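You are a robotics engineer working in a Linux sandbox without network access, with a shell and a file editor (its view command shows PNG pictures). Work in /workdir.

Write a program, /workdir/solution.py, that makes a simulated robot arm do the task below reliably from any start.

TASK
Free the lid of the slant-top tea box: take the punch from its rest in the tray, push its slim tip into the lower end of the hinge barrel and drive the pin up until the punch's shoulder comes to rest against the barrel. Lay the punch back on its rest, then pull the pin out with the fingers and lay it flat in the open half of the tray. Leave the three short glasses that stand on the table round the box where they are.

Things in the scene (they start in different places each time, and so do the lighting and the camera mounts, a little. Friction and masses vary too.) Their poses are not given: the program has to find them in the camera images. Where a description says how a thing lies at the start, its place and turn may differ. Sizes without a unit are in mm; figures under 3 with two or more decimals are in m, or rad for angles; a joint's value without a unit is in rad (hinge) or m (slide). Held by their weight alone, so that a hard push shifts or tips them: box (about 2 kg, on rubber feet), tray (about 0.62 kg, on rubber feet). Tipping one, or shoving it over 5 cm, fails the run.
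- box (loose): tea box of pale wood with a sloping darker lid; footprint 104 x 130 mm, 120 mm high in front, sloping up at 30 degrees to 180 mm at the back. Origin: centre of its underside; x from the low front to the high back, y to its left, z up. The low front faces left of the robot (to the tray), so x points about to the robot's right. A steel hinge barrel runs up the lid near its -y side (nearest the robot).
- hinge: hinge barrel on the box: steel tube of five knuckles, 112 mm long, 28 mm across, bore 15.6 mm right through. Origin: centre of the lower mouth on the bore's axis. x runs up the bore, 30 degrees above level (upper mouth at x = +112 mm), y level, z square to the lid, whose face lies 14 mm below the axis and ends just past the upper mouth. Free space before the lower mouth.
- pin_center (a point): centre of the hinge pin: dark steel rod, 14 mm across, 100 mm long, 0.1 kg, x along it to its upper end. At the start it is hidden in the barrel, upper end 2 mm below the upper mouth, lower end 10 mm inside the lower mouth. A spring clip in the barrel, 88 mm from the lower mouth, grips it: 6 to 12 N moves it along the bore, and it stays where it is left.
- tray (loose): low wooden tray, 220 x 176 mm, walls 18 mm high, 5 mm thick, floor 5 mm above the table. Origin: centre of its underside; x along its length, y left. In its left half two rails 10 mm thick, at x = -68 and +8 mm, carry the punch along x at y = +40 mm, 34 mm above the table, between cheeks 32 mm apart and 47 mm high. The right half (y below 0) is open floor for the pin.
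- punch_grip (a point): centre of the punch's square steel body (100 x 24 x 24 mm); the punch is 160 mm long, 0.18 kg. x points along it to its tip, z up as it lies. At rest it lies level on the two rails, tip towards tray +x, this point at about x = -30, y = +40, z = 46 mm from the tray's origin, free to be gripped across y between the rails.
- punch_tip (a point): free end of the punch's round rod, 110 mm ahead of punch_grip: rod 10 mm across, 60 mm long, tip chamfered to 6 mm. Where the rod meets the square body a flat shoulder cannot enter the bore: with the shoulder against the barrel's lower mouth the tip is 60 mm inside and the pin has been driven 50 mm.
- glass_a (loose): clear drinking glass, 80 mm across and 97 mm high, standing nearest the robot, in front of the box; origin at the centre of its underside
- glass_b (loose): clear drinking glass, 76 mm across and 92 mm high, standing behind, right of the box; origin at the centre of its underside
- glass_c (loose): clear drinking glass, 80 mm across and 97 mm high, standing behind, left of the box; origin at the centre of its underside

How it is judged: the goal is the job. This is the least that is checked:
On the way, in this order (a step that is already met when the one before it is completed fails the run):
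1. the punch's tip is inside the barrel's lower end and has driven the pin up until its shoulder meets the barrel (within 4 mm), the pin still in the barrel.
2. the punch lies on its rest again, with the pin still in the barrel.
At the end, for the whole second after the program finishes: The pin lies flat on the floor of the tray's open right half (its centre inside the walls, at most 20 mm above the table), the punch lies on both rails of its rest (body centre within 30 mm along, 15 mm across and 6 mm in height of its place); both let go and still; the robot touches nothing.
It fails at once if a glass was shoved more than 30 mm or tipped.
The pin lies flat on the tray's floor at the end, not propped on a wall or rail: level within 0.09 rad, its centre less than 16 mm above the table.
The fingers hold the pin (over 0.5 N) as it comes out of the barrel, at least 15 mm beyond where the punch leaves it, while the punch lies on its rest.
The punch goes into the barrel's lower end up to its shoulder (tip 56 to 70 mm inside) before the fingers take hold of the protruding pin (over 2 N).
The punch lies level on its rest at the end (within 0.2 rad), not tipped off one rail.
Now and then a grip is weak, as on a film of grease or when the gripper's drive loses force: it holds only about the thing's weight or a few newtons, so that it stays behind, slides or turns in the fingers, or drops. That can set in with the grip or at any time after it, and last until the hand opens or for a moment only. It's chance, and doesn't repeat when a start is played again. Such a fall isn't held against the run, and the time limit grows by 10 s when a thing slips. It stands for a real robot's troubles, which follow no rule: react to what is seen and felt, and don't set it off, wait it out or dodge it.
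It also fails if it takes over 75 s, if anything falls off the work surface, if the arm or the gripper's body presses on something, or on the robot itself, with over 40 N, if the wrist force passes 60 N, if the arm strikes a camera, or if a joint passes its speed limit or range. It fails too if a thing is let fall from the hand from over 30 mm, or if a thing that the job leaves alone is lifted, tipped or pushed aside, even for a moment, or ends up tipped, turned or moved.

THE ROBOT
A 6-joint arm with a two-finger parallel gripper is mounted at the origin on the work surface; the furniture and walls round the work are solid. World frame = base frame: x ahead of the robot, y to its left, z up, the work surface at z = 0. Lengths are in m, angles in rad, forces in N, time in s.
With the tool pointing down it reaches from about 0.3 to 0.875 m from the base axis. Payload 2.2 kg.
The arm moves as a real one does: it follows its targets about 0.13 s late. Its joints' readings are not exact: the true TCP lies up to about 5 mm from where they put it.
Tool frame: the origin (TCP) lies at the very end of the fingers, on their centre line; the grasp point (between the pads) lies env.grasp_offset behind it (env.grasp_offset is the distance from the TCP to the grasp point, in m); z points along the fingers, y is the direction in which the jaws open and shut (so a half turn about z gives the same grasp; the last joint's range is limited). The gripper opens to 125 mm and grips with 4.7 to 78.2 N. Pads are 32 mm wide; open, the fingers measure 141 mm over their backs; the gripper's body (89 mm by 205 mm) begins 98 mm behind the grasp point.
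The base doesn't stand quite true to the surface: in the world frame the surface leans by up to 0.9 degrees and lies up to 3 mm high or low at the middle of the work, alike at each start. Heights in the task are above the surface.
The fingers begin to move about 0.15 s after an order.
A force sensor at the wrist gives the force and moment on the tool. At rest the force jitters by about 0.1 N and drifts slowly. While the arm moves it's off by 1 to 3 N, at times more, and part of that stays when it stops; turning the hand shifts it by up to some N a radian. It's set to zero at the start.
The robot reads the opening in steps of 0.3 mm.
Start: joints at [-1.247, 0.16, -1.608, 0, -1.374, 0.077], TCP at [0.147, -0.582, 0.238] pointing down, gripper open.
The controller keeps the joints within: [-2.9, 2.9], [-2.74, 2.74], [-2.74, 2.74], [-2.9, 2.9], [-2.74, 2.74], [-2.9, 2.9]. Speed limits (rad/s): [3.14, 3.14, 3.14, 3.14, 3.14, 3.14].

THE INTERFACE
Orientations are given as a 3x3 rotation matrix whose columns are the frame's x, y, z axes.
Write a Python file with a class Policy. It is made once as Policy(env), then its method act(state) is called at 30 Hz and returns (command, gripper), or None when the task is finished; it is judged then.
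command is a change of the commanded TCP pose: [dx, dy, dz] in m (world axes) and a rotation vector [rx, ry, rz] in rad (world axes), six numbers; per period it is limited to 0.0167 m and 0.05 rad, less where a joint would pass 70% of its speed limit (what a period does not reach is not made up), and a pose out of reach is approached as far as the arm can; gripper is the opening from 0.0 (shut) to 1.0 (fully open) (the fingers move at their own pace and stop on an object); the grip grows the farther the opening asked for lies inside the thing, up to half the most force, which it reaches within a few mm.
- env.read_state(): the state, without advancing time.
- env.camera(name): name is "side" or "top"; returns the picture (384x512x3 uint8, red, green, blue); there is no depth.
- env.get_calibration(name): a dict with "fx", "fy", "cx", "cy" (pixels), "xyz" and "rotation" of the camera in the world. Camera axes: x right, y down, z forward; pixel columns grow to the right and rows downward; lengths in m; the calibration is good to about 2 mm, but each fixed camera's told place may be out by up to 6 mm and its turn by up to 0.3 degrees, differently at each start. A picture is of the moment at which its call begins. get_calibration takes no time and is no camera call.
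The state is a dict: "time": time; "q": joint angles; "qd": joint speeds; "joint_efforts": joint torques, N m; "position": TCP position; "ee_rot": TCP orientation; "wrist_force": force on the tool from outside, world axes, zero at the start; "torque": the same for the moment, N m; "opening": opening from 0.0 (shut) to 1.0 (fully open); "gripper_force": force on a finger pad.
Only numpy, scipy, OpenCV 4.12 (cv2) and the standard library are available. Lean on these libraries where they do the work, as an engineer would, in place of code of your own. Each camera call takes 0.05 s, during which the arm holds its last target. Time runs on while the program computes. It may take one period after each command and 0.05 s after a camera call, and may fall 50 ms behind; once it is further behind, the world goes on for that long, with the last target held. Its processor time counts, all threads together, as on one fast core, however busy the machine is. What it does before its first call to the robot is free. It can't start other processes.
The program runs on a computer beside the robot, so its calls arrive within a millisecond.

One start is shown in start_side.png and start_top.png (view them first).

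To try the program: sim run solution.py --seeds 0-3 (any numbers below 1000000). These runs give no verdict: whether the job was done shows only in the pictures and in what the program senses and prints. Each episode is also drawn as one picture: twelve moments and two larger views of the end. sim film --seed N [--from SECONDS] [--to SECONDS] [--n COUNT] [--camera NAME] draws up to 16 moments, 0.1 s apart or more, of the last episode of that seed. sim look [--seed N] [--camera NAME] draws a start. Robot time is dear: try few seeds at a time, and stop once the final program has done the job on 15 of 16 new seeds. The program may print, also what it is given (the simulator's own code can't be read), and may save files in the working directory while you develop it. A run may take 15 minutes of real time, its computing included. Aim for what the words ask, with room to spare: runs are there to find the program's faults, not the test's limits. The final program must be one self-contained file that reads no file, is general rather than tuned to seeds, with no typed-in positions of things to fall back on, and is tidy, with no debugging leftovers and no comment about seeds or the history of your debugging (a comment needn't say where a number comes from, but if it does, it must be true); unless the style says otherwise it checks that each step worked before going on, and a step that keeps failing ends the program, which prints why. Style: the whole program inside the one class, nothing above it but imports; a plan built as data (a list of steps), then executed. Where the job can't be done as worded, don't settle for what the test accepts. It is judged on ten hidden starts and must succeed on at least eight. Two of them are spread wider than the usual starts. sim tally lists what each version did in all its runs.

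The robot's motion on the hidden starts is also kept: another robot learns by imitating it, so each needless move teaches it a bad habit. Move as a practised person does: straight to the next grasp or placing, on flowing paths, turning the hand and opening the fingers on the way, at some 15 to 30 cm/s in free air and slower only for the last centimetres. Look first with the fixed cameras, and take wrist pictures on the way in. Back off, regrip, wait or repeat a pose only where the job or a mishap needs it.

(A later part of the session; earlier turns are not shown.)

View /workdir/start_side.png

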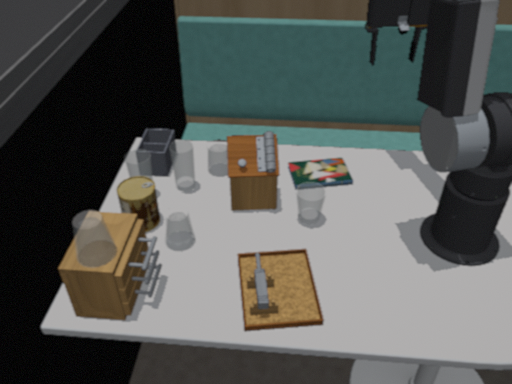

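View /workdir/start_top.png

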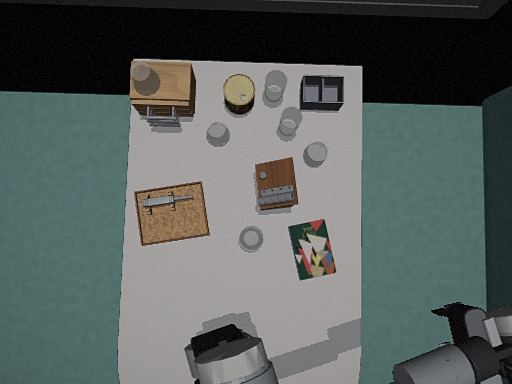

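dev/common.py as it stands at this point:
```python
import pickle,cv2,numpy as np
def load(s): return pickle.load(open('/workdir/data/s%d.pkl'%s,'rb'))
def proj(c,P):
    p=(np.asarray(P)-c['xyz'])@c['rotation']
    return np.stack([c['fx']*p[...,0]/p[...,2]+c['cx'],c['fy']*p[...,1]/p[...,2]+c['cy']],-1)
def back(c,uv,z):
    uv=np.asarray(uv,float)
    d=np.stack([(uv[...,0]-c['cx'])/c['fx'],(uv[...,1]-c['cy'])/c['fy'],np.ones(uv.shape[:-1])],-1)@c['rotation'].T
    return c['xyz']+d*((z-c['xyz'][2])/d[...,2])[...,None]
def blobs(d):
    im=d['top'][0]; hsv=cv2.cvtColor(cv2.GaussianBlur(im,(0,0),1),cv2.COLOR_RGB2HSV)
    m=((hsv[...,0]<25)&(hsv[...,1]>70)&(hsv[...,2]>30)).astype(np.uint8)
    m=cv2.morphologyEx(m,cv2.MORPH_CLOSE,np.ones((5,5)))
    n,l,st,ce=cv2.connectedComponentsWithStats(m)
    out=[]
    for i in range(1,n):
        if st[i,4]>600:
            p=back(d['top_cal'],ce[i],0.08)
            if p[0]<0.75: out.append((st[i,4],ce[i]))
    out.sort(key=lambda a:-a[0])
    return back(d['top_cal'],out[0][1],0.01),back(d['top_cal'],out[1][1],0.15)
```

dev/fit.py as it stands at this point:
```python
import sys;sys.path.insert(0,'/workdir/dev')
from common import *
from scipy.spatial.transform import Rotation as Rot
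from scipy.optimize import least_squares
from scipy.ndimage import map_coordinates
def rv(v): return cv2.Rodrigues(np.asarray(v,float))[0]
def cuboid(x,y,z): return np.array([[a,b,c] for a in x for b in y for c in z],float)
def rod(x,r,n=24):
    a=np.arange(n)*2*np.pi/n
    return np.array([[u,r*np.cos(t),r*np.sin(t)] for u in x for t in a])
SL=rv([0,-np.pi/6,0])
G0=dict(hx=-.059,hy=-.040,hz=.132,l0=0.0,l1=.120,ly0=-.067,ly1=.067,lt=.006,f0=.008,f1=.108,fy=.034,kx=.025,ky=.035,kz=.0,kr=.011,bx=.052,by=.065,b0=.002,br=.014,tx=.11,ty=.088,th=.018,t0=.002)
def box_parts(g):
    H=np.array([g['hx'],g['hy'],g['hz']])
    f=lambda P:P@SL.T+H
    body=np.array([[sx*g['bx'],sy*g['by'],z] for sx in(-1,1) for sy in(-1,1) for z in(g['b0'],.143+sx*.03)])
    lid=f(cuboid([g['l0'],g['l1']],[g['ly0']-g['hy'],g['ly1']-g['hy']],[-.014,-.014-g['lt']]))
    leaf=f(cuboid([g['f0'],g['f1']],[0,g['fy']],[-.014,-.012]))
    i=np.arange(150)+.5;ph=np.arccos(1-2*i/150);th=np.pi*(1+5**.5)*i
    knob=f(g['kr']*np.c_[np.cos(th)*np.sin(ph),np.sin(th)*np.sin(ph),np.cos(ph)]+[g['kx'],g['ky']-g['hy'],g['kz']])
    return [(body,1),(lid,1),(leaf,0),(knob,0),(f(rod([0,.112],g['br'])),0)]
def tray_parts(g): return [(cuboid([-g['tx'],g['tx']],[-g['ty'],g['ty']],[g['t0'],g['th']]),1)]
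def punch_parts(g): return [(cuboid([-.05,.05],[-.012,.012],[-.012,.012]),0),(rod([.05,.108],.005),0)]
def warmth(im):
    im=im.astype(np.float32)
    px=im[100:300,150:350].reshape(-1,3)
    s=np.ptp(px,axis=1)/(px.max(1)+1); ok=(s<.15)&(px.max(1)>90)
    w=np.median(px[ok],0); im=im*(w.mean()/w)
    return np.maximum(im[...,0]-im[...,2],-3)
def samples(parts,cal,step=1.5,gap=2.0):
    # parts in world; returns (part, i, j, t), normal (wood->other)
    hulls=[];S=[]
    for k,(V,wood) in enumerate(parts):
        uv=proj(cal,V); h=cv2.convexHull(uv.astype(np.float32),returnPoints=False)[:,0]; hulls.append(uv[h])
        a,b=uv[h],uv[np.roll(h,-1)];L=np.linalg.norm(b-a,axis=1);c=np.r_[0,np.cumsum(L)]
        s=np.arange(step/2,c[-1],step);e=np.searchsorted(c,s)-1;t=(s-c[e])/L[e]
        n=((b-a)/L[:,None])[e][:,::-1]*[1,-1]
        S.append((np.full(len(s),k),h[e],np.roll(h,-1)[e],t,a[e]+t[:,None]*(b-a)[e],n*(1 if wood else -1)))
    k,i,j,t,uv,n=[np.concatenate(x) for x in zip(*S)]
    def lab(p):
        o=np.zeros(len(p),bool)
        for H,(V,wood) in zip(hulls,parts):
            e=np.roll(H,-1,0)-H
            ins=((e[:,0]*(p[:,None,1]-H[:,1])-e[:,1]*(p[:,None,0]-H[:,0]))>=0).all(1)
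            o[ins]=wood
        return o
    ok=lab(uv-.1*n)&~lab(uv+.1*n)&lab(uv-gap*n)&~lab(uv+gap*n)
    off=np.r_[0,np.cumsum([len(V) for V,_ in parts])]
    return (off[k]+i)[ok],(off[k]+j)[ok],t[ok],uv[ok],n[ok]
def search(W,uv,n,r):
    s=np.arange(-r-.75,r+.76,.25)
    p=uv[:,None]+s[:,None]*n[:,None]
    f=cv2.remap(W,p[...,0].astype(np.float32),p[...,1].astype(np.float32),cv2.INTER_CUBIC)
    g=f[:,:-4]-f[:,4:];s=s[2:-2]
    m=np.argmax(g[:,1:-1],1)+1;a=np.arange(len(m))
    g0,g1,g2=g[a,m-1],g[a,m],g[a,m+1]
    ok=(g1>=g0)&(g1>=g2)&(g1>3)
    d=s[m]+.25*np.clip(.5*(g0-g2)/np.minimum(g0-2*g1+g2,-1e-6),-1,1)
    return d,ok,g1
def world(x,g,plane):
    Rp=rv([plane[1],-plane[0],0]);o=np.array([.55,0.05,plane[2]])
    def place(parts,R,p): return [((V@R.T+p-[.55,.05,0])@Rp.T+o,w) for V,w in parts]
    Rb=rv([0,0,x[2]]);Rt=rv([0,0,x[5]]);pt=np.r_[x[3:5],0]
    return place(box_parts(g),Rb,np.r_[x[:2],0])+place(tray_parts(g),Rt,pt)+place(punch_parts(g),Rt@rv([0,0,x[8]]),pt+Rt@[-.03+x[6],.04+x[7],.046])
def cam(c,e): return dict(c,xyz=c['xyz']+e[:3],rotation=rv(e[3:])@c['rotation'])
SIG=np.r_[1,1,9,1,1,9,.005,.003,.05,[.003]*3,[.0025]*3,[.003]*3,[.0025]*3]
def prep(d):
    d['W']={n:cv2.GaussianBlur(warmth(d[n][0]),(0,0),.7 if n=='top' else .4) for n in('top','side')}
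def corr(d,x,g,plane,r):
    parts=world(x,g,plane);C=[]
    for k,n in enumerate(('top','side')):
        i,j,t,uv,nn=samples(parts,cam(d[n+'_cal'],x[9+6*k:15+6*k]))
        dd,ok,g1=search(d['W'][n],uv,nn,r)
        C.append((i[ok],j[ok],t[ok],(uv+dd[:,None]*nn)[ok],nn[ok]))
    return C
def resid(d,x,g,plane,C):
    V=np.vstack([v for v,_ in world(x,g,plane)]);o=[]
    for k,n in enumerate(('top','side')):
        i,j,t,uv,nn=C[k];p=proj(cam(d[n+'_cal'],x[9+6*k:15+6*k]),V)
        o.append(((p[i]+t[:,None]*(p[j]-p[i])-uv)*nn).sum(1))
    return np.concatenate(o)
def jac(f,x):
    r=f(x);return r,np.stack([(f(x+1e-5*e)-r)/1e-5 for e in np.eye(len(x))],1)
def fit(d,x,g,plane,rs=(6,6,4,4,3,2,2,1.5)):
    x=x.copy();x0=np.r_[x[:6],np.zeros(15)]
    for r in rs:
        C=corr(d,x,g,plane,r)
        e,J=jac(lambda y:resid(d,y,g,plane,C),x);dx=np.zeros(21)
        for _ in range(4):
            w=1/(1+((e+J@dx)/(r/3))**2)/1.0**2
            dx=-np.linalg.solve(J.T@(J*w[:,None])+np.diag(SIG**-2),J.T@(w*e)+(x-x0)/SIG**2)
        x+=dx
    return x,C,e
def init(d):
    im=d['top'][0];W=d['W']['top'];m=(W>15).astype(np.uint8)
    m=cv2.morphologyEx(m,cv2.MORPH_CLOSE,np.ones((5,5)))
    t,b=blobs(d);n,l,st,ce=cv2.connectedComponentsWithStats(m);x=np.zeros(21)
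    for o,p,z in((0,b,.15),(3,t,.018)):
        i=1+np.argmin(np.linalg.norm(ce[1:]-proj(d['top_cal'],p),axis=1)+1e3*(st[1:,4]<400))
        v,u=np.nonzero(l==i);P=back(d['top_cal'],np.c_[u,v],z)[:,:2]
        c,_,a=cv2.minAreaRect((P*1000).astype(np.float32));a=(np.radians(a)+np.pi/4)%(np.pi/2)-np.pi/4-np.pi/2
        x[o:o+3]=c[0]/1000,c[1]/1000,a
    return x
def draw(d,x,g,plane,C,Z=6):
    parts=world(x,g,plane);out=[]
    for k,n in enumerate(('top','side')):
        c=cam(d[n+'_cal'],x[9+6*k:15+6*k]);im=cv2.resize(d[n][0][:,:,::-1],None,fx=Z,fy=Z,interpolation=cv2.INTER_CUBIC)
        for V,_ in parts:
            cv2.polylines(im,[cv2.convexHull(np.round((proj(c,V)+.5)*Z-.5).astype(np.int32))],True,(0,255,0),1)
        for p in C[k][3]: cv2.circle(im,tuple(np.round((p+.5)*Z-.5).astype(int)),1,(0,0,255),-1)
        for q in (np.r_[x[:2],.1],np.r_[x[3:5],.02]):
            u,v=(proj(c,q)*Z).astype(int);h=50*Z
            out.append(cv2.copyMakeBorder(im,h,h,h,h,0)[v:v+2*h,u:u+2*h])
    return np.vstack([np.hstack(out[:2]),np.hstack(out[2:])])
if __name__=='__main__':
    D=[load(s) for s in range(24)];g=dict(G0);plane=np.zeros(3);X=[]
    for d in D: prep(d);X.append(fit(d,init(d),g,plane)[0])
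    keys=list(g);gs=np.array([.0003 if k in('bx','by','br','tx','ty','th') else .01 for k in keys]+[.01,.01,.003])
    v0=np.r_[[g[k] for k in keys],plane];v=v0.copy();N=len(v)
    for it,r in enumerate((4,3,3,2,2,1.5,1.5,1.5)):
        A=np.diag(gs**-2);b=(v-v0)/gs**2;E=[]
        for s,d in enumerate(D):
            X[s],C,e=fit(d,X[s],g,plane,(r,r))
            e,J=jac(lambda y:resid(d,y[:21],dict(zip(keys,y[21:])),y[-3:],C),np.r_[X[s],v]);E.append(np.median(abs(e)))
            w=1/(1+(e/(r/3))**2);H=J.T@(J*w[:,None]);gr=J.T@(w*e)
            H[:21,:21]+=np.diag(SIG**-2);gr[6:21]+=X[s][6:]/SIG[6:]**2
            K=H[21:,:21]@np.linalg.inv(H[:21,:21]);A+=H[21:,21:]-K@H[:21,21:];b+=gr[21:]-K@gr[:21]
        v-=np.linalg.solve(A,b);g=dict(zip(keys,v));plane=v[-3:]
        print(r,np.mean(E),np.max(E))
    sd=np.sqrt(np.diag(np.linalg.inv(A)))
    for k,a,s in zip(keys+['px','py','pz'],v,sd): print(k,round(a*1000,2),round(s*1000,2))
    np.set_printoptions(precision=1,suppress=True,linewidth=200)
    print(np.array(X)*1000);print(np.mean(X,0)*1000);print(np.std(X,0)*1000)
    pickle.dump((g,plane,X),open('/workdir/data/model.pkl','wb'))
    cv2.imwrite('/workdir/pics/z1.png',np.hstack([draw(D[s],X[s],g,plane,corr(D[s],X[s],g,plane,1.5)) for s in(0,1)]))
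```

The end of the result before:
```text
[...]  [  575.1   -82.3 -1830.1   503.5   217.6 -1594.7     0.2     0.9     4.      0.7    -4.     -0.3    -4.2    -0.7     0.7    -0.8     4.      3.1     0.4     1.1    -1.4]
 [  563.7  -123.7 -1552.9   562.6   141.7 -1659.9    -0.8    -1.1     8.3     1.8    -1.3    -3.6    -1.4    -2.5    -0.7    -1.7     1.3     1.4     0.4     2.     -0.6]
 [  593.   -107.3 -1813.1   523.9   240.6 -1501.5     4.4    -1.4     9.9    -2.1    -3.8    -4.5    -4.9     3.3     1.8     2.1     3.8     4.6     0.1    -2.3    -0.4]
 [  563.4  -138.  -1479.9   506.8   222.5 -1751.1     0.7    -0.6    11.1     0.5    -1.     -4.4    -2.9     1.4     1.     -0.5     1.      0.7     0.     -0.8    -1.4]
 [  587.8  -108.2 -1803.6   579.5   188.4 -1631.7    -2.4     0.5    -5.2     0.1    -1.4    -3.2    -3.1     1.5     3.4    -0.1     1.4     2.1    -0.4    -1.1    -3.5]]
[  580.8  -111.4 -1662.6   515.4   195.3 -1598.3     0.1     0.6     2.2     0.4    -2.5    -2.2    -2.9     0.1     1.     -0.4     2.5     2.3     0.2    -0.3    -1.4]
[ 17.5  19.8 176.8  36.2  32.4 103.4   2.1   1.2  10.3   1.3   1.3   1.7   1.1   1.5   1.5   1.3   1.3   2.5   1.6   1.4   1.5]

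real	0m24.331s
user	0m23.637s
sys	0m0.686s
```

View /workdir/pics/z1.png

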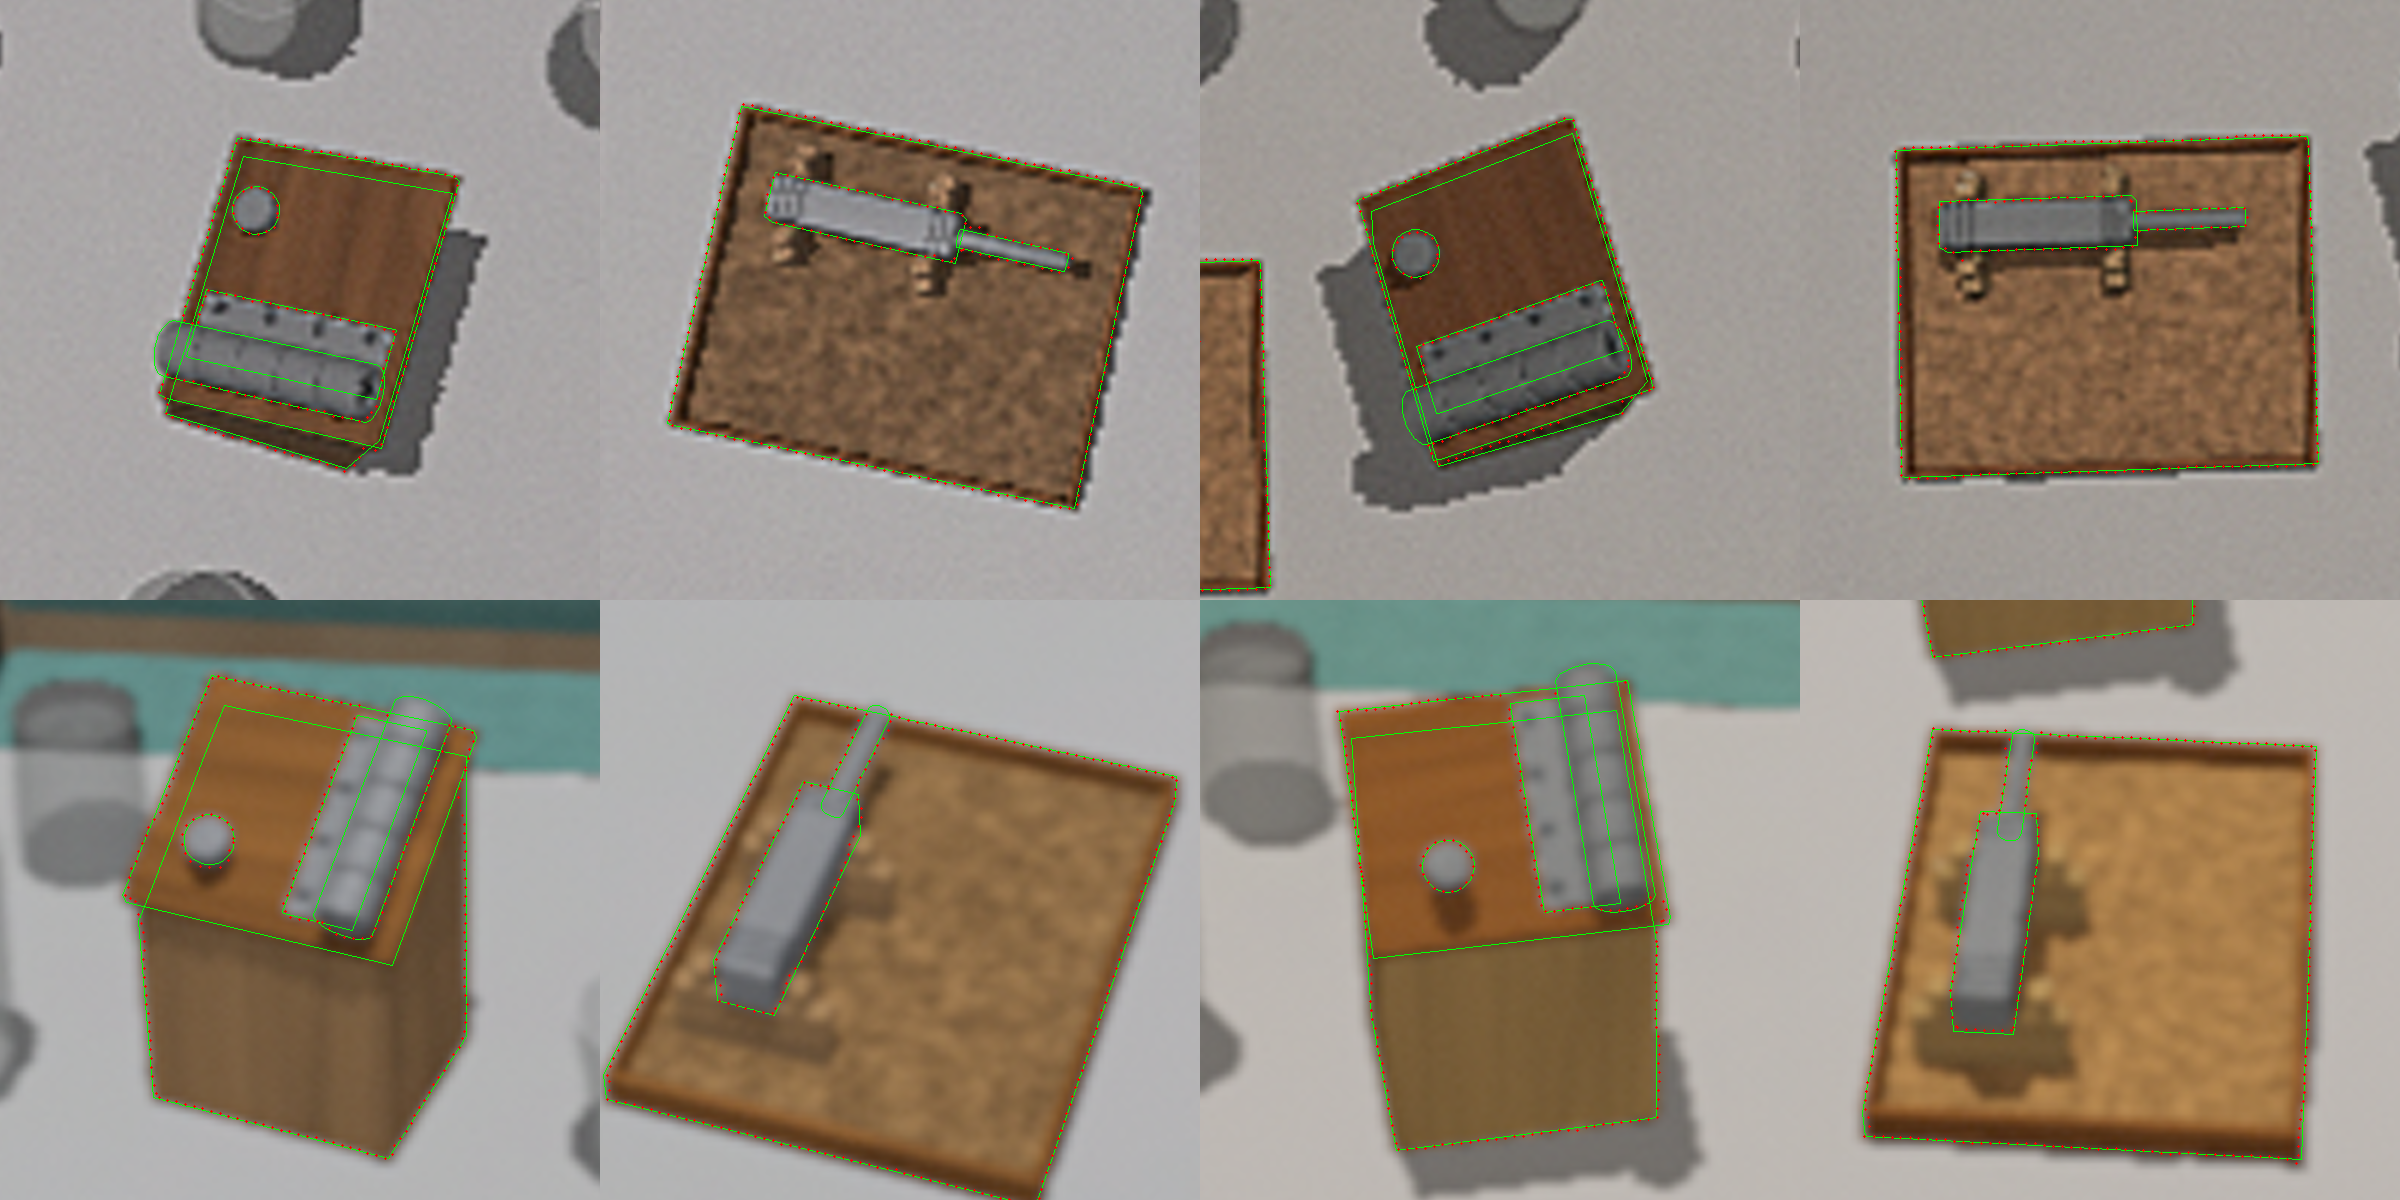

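```bash
cd /workdir; cat > dev/dist.py <<'E'
import sys;sys.path.insert(0,'/workdir/dev')
from fit import *
def edge(G,p,q,sign,r=10):
    p,q=np.array(p,float),np.array(q,float);L=np.linalg.norm(q-p);t=(q-p)/L;n=np.array([t[1],-t[0]])*sign
    uv=p+np.arange(0,L,1.)[:,None]*t
    d,ok,g=search(G,uv,np.tile(n,(len(uv),1)),r);return (uv+d[:,None]*n)[ok]
def und(c,uv,k):
    x=(uv-[c['cx'],c['cy']])/c['fx'];return x*(1-k*(x**2).sum(1,keepdims=True))*c['fx']
def best(c,P):
    o=[]
    ks=np.arange(-.2,.2,.005)
    for k in ks:
        U=und(c,P,k);t=np.linalg.svd(U-U.mean(0),full_matrices=False)[2];a,b=((U-U.mean(0))@t.T).T;w=np.ones(len(a))
        for _ in range(8):
            e=b-np.polyval(np.polyfit(a,b,1,w=w),a);w=1/np.sqrt(1+(e/.3)**2)
        o.append(np.log1p((e/.3)**2).mean())
    return round(ks[np.argmin(o)],3),round(min(o),2)
for s in range(10):
    d=load(s);o=[]
    c=d['top_cal'];im=np.mean(d['top'],0).astype(np.float32);G=cv2.GaussianBlur(im[...,0],(0,0),.7)
    m=(G>.75*np.median(G[200:300,200:300]))
    l=[np.nonzero(m[v])[0] for v in (130,280)]
    for j,sg in((0,-1),(-1,1)): 
        P=edge(G,(l[0][j],130),(l[1][j]+(l[1][j]-l[0][j])*.3,325),sg,5);o.append(best(c,P))
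    c=d['side_cal'];G=np.mean(d['side'],0).astype(np.float32)[...,0]
    P=edge(G,proj(c,[.9,.37,0]),proj(c,[.05,.37,0]),-1,14);o.append(best(c,P))
    print(o)
E
python3 dev/dist.py
cat > dev/fit2.py <<'E'
import sys;sys.path.insert(0,'/workdir/dev')
import fit as F
from fit import *
INTR={}
def proj2(c,P):
    p=(np.asarray(P)-c['xyz'])@c['rotation'];x=p[...,:2]/p[...,2:]
    f,k,du,dv=INTR['t' if c['fx']<490 else 's']
    return x*(1+k*(x**2).sum(-1,keepdims=True))*c['fx']*(1+f)+[c['cx']+du,c['cy']+dv]
F.proj=proj2
def seti(v): INTR['t']=v[-11:-7];INTR['s']=v[-7:-3]
g,plane,X=pickle.load(open('/workdir/data/model.pkl','rb'))
D=[load(s) for s in range(24)]
for d in D: prep(d)
keys=list(G0);gs=np.array([.0003 if k in('bx','by','br','tx','ty','th') else .01 for k in keys]+[.005,.1,1,1]*2+[.01,.01,.003])
v0=np.r_[[G0[k] for k in keys],np.zeros(11)];v=np.r_[[g[k] for k in keys],np.zeros(8),plane];seti(v)
def f(d,y,C):
    seti(y);return resid(d,y[:21],dict(zip(keys,y[21:])),y[-3:],C)
for it,r in enumerate((2,2,1.5,1.5,1.5)):
    A=np.diag(gs**-2);b=(v-v0)/gs**2;E=[]
    for s,d in enumerate(D):
        seti(v);X[s],C,e=fit(d,X[s],g,plane,(r,r))
        e,J=jac(lambda y:f(d,y,C),np.r_[X[s],v]);E.append(np.median(abs(e)))
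        w=1/(1+(e/(r/3))**2);H=J.T@(J*w[:,None]);gr=J.T@(w*e)
        H[:21,:21]+=np.diag(SIG**-2);gr[6:21]+=X[s][6:]/SIG[6:]**2
        K=H[21:,:21]@np.linalg.inv(H[:21,:21]);A+=H[21:,21:]-K@H[:21,21:];b+=gr[21:]-K@gr[:21]
    v-=np.linalg.solve(A,b);g=dict(zip(keys,v));plane=v[-3:]
    print(r,np.mean(E),np.max(E))
sd=np.sqrt(np.diag(np.linalg.inv(A)))
for k,a,s in zip(keys+'tf tk tu tv sf sk su sv px py pz'.split(),v,sd): print(k,round(a*1000,2),round(s*1000,2))
np.set_printoptions(precision=1,suppress=True,linewidth=200)
print(np.mean(X,0)*1000);print(np.std(X,0)*1000)
E
OMP_NUM_THREADS=1 python3 dev/fit2.py
```

```text
[(np.float64(0.015), np.float64(0.38)), (np.float64(-0.015), np.float64(0.36)), (np.float64(-0.1), np.float64(1.81))]
[(np.float64(0.09), np.float64(0.17)), (np.float64(-0.005), np.float64(0.42)), (np.float64(-0.1), np.float64(1.92))]
[(np.float64(0.0), np.float64(0.0)), (np.float64(-0.05), np.float64(0.28)), (np.float64(0.005), np.float64(0.46))]
[(np.float64(0.045), np.float64(0.36)), (np.float64(-0.015), np.float64(0.48)), (np.float64(0.005), np.float64(1.1))]
[(np.float64(0.045), np.float64(0.15)), (np.float64(0.015), np.float64(0.38)), (np.float64(0.195), np.float64(2.16))]
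[(np.float64(0.04), np.float64(0.4)), (np.float64(-0.2), np.float64(2.63)), (np.float64(0.0), np.float64(0.42))]
[(np.float64(0.0), np.float64(0.34)), (np.float64(0.09), np.float64(0.12)), (np.float64(0.11), np.float64(2.55))]
[(np.float64(0.095), np.float64(0.22)), (np.float64(-0.015), np.float64(0.46)), (np.float64(0.01), np.float64(1.91))]
[(np.float64(-0.09), np.float64(0.18)), (np.float64(-0.015), np.float64(0.49)), (np.float64(-0.09), np.float64(2.31))]
[(np.float64(-0.02), np.float64(0.4)), (np.float64(0.0), np.float64(0.37)), (np.float64(0.0), np.float64(0.65))]
2 0.16590324362637804 0.20768211744090403
2 0.17136136747637168 0.23457228804022398
1.5 0.16753401458614348 0.21600680317282556
1.5 0.1663914425553449 0.20857771682927273
1.5 0.16653039565315744 0.21286327611008732
hx -58.4 0.44
hy -46.54 0.27
hz 146.34 0.58
l0 -5.99 0.35
l1 116.38 0.34
ly0 -68.58 0.29
ly1 68.03 0.23
lt 5.66 0.76
f0 3.83 0.32
f1 109.43 0.4
fy 34.95 0.21
kx 25.22 0.28
ky 29.92 0.27
kz 1.8 0.46
kr 11.75 0.11
bx 51.16 0.2
by 63.48 0.14
b0 4.76 0.64
br 14.12 0.16
tx 110.22 0.18
ty 88.03 0.13
th 17.66 0.25
t0 -0.03 0.59
tf -4.5 2.03
tk 8.85 23.47
tu -291.84 792.35
tv -1630.44 426.63
sf -18.2 2.32
sk -94.06 17.06
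su -2464.26 451.61
sv -403.88 735.3
px 2.48 1.38
py -0.79 2.32
pz -3.34 2.17
[  574.4  -105.9 -1664.9   509.2   202.  -1600.2    -0.3     1.      0.9    -0.1    -0.1     0.     -0.1     0.3     0.6     0.1     0.1     0.1     0.     -0.3    -0.5]
[ 17.6  18.6 176.8  36.8  30.7 103.5   2.1   1.2  10.3   1.2   1.9   1.8   2.7   1.4   1.8   1.2   1.9   2.6   2.3   1.5   1.8]
```

```bash
cd /workdir; cat > dev/mk.py <<'E'
import re,sys,pickle
common=open('/workdir/dev/common.py').read()
fit=open('/workdir/dev/fit.py').read().split("if __name__")[0].replace("from common import *","")
g,plane,X=pickle.load(open('/workdir/data/model.pkl','rb'))
base='''
import time
G=%r
PLANE=np.array(%r)
class Base:
    def __init__(s,env):
        s.env=env;s.st=env.read_state();s.log=[];s.shots=[]
        s.p=s.st['position'].copy();s.R=s.st['ee_rot'].copy();s.g=1.0;s.tag='';s.gen=s.run()
    def act(s,st):
        s.st=st;p,R=s.p.copy(),s.R.copy()
        s.log.append(dict(st,cp=p,cR=R,g=s.g,tag=s.tag))
        try: next(s.gen)
        except StopIteration:
            n='/workdir/data/r_%%d.pkl'%%time.time_ns();print(n)
            pickle.dump(dict(log=s.log,shots=s.shots,d=s.d,x=s.x),open(n,'wb'));return None
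        return np.r_[s.p-p,Rot.from_matrix(s.R@R.T).as_rotvec()],s.g
    def snap(s):
        o={'tag':s.tag}
        for n in('top','side'): o[n+'_st']=s.env.read_state();o[n]=s.env.camera(n)
        s.shots.append(o)
    def go(s,p,R=None,v=.25,stop=None):
        p0,R0=s.p.copy(),s.R.copy();w=Rot.from_matrix((R0 if R is None else R)@R0.T).as_rotvec()
        n=int(30*max(np.linalg.norm(p-p0)/v*1.5,np.linalg.norm(w)/.8*1.5,.4))
        for i in range(1,n+1):
            u=i/n;u=u*u*(3-2*u);s.p=p0+u*(p-p0);s.R=rv(w*u)@R0
            yield
            if stop and stop(): return
    def wait(s,t):
        for _ in range(int(t*30)): yield
    def see(s):
        d={}
        for n in('top','side'): d[n]=[s.env.camera(n)];d[n+'_cal']=s.env.get_calibration(n)
        prep(d);s.d=d;s.x=x=fit(d,init(d),G,PLANE)[0]
        W=world(x,G,PLANE);s.punch=W[6][0].mean(0);s.Rp=rv([0,0,x[5]+x[8]])@np.diag([1,-1,-1])
        s.mouth=W[4][0][:24].mean(0);s.Rh=rv([PLANE[1],-PLANE[0],0])@rv([0,0,x[2]])@SL
        print(s.punch,s.mouth)
'''%({k:float(v) for k,v in g.items()},list(map(float,plane)))
open('/workdir/dev/_run.py','w').write(common+fit+base+open(sys.argv[1]).read())
E
cat > dev/run.sh <<'E'
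#!/bin/bash
# usage: run.sh program seeds tag
cd /workdir; sim run $1 --seeds $2 $4 > dev/last.log; cat dev/last.log
python3 - $3 <<'P'
import re,os,sys
t=open('/workdir/dev/last.log').read()
for blk in re.split(r'(?m)^(?=seed \d+:)',t):
    m=re.match(r'seed (\d+):.*?(/workdir/data/r_\d+.pkl)',blk,re.S)
    if m: os.rename(m[2],'/workdir/data/%s%s.pkl'%(sys.argv[1],m[1]))
P
E
chmod +x dev/run.sh
cat > dev/e1.py <<'E'
class Policy(Base):
    def run(s):
        s.see();up=np.array([0,0,1.]);F=np.diag([1,-1,-1])
        def mark(t):
            s.tag=t;yield from s.wait(.4);s.snap()
        yield from s.go(np.r_[.42,-.15,.28]);yield from mark('a')
        s.g=.5
        yield from s.go(s.punch+.15*up,s.Rp);yield from mark('b')
        yield from s.go(s.punch+.04*up);yield from mark('c')
        yield from s.go(s.punch-.0115*up,v=.08);yield from mark('d')
        s.g=0;yield from s.wait(.8);yield from mark('grip')
        yield from s.go(s.punch+.04*up,v=.1);yield from mark('lift')
        a=s.Rh[:,0];Rt=s.Rh@F
        T=lambda k:s.mouth+a*(k-.11)+Rt[:,2]*.0115
        yield from s.go(T(-.02)+.02*up,Rt);yield from mark('pre1')
        yield from s.go(T(-.012),Rt);yield from mark('pre2')
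        f0=s.st['wrist_force'];s.tag='push'
        yield from s.go(T(.065),v=.025,stop=lambda:np.linalg.norm(s.st['wrist_force']-f0)>16);yield from mark('in')
        yield from s.go(T(-.02),v=.06);yield from mark('out')
        yield from s.go(s.punch+.04*up,s.Rp);yield from mark('over')
        yield from s.go(s.punch-.0115*up,v=.05);yield from mark('down')
        s.g=.5;yield from s.wait(.6)
        yield from s.go(s.punch+.2*up);yield from mark('up')
        yield from s.go(T(.11+.142)+.08*up,Rt);yield from mark('pin')
E
python3 dev/mk.py dev/e1.py; time dev/run.sh dev/_run.py 0-1 e1_; ls pics
cat > dev/show.py <<'E'
import sys;sys.path.insert(0,'/workdir/dev')
from common import *
r=pickle.load(open('/workdir/data/%s.pkl'%sys.argv[1],'rb'));tags=sys.argv[2].split(',');o=[]
for s in r['shots']:
    if s['tag'] in tags:
        c=[]
        for n in('top','side'):
            u,v=proj(r['d'][n+'_cal'],s[n+'_st']['position']).astype(int);h=60
            c.append(cv2.resize(cv2.copyMakeBorder(s[n],h,h,h,h,0)[v-(20 if n=='side' else 0):,u:][:2*h,:2*h,::-1],None,fx=4,fy=4,interpolation=cv2.INTER_CUBIC))
        o.append(np.vstack(c))
cv2.imwrite('/workdir/pics/%s.png'%sys.argv[3],np.hstack(o))
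E
python3 dev/show.py e1_0 b,c,grip,lift z1;python3 dev/show.py e1_0 pre1,pre2,in,pin z2
```

View /workdir/pics/z1.png

View /workdir/pics/z2.png

```text
seed 0: ran (32.0 s, 0.17 s of it while the program computed)
  peaks (forces smoothed over 0.04 s; joint_speed as a share of its limit): {'wrist_N': 5.35, 'joint_speed': 0.23}
  printed:
    [0.56894865 0.2066801  0.04044039] [ 0.5575674  -0.0632495   0.13971264]
    /workdir/data/r_1799225704221997703.pkl
seed 1: ran (31.73 s, 0.2 s of it while the program computed)
  peaks (forces smoothed over 0.04 s; joint_speed as a share of its limit): {'wrist_N': 6.45, 'joint_speed': 0.25}
  printed:
    [0.56431856 0.18412533 0.04040679] [ 0.51362798 -0.03814091  0.13945419]
    /workdir/data/r_1799225705742457676.pkl
seed 0 drawn, picture: /workdir/pics/film_28_0.png
seed 1 drawn, picture: /workdir/pics/film_28_1.png
2 run
film_28_0.png
film_28_1.png
m_side0.png
m_side1.png
m_top0.png
m_top1.png
z1.png
z2.png

real	1m30.578s
user	0m0.058s
sys	0m0.020s
```

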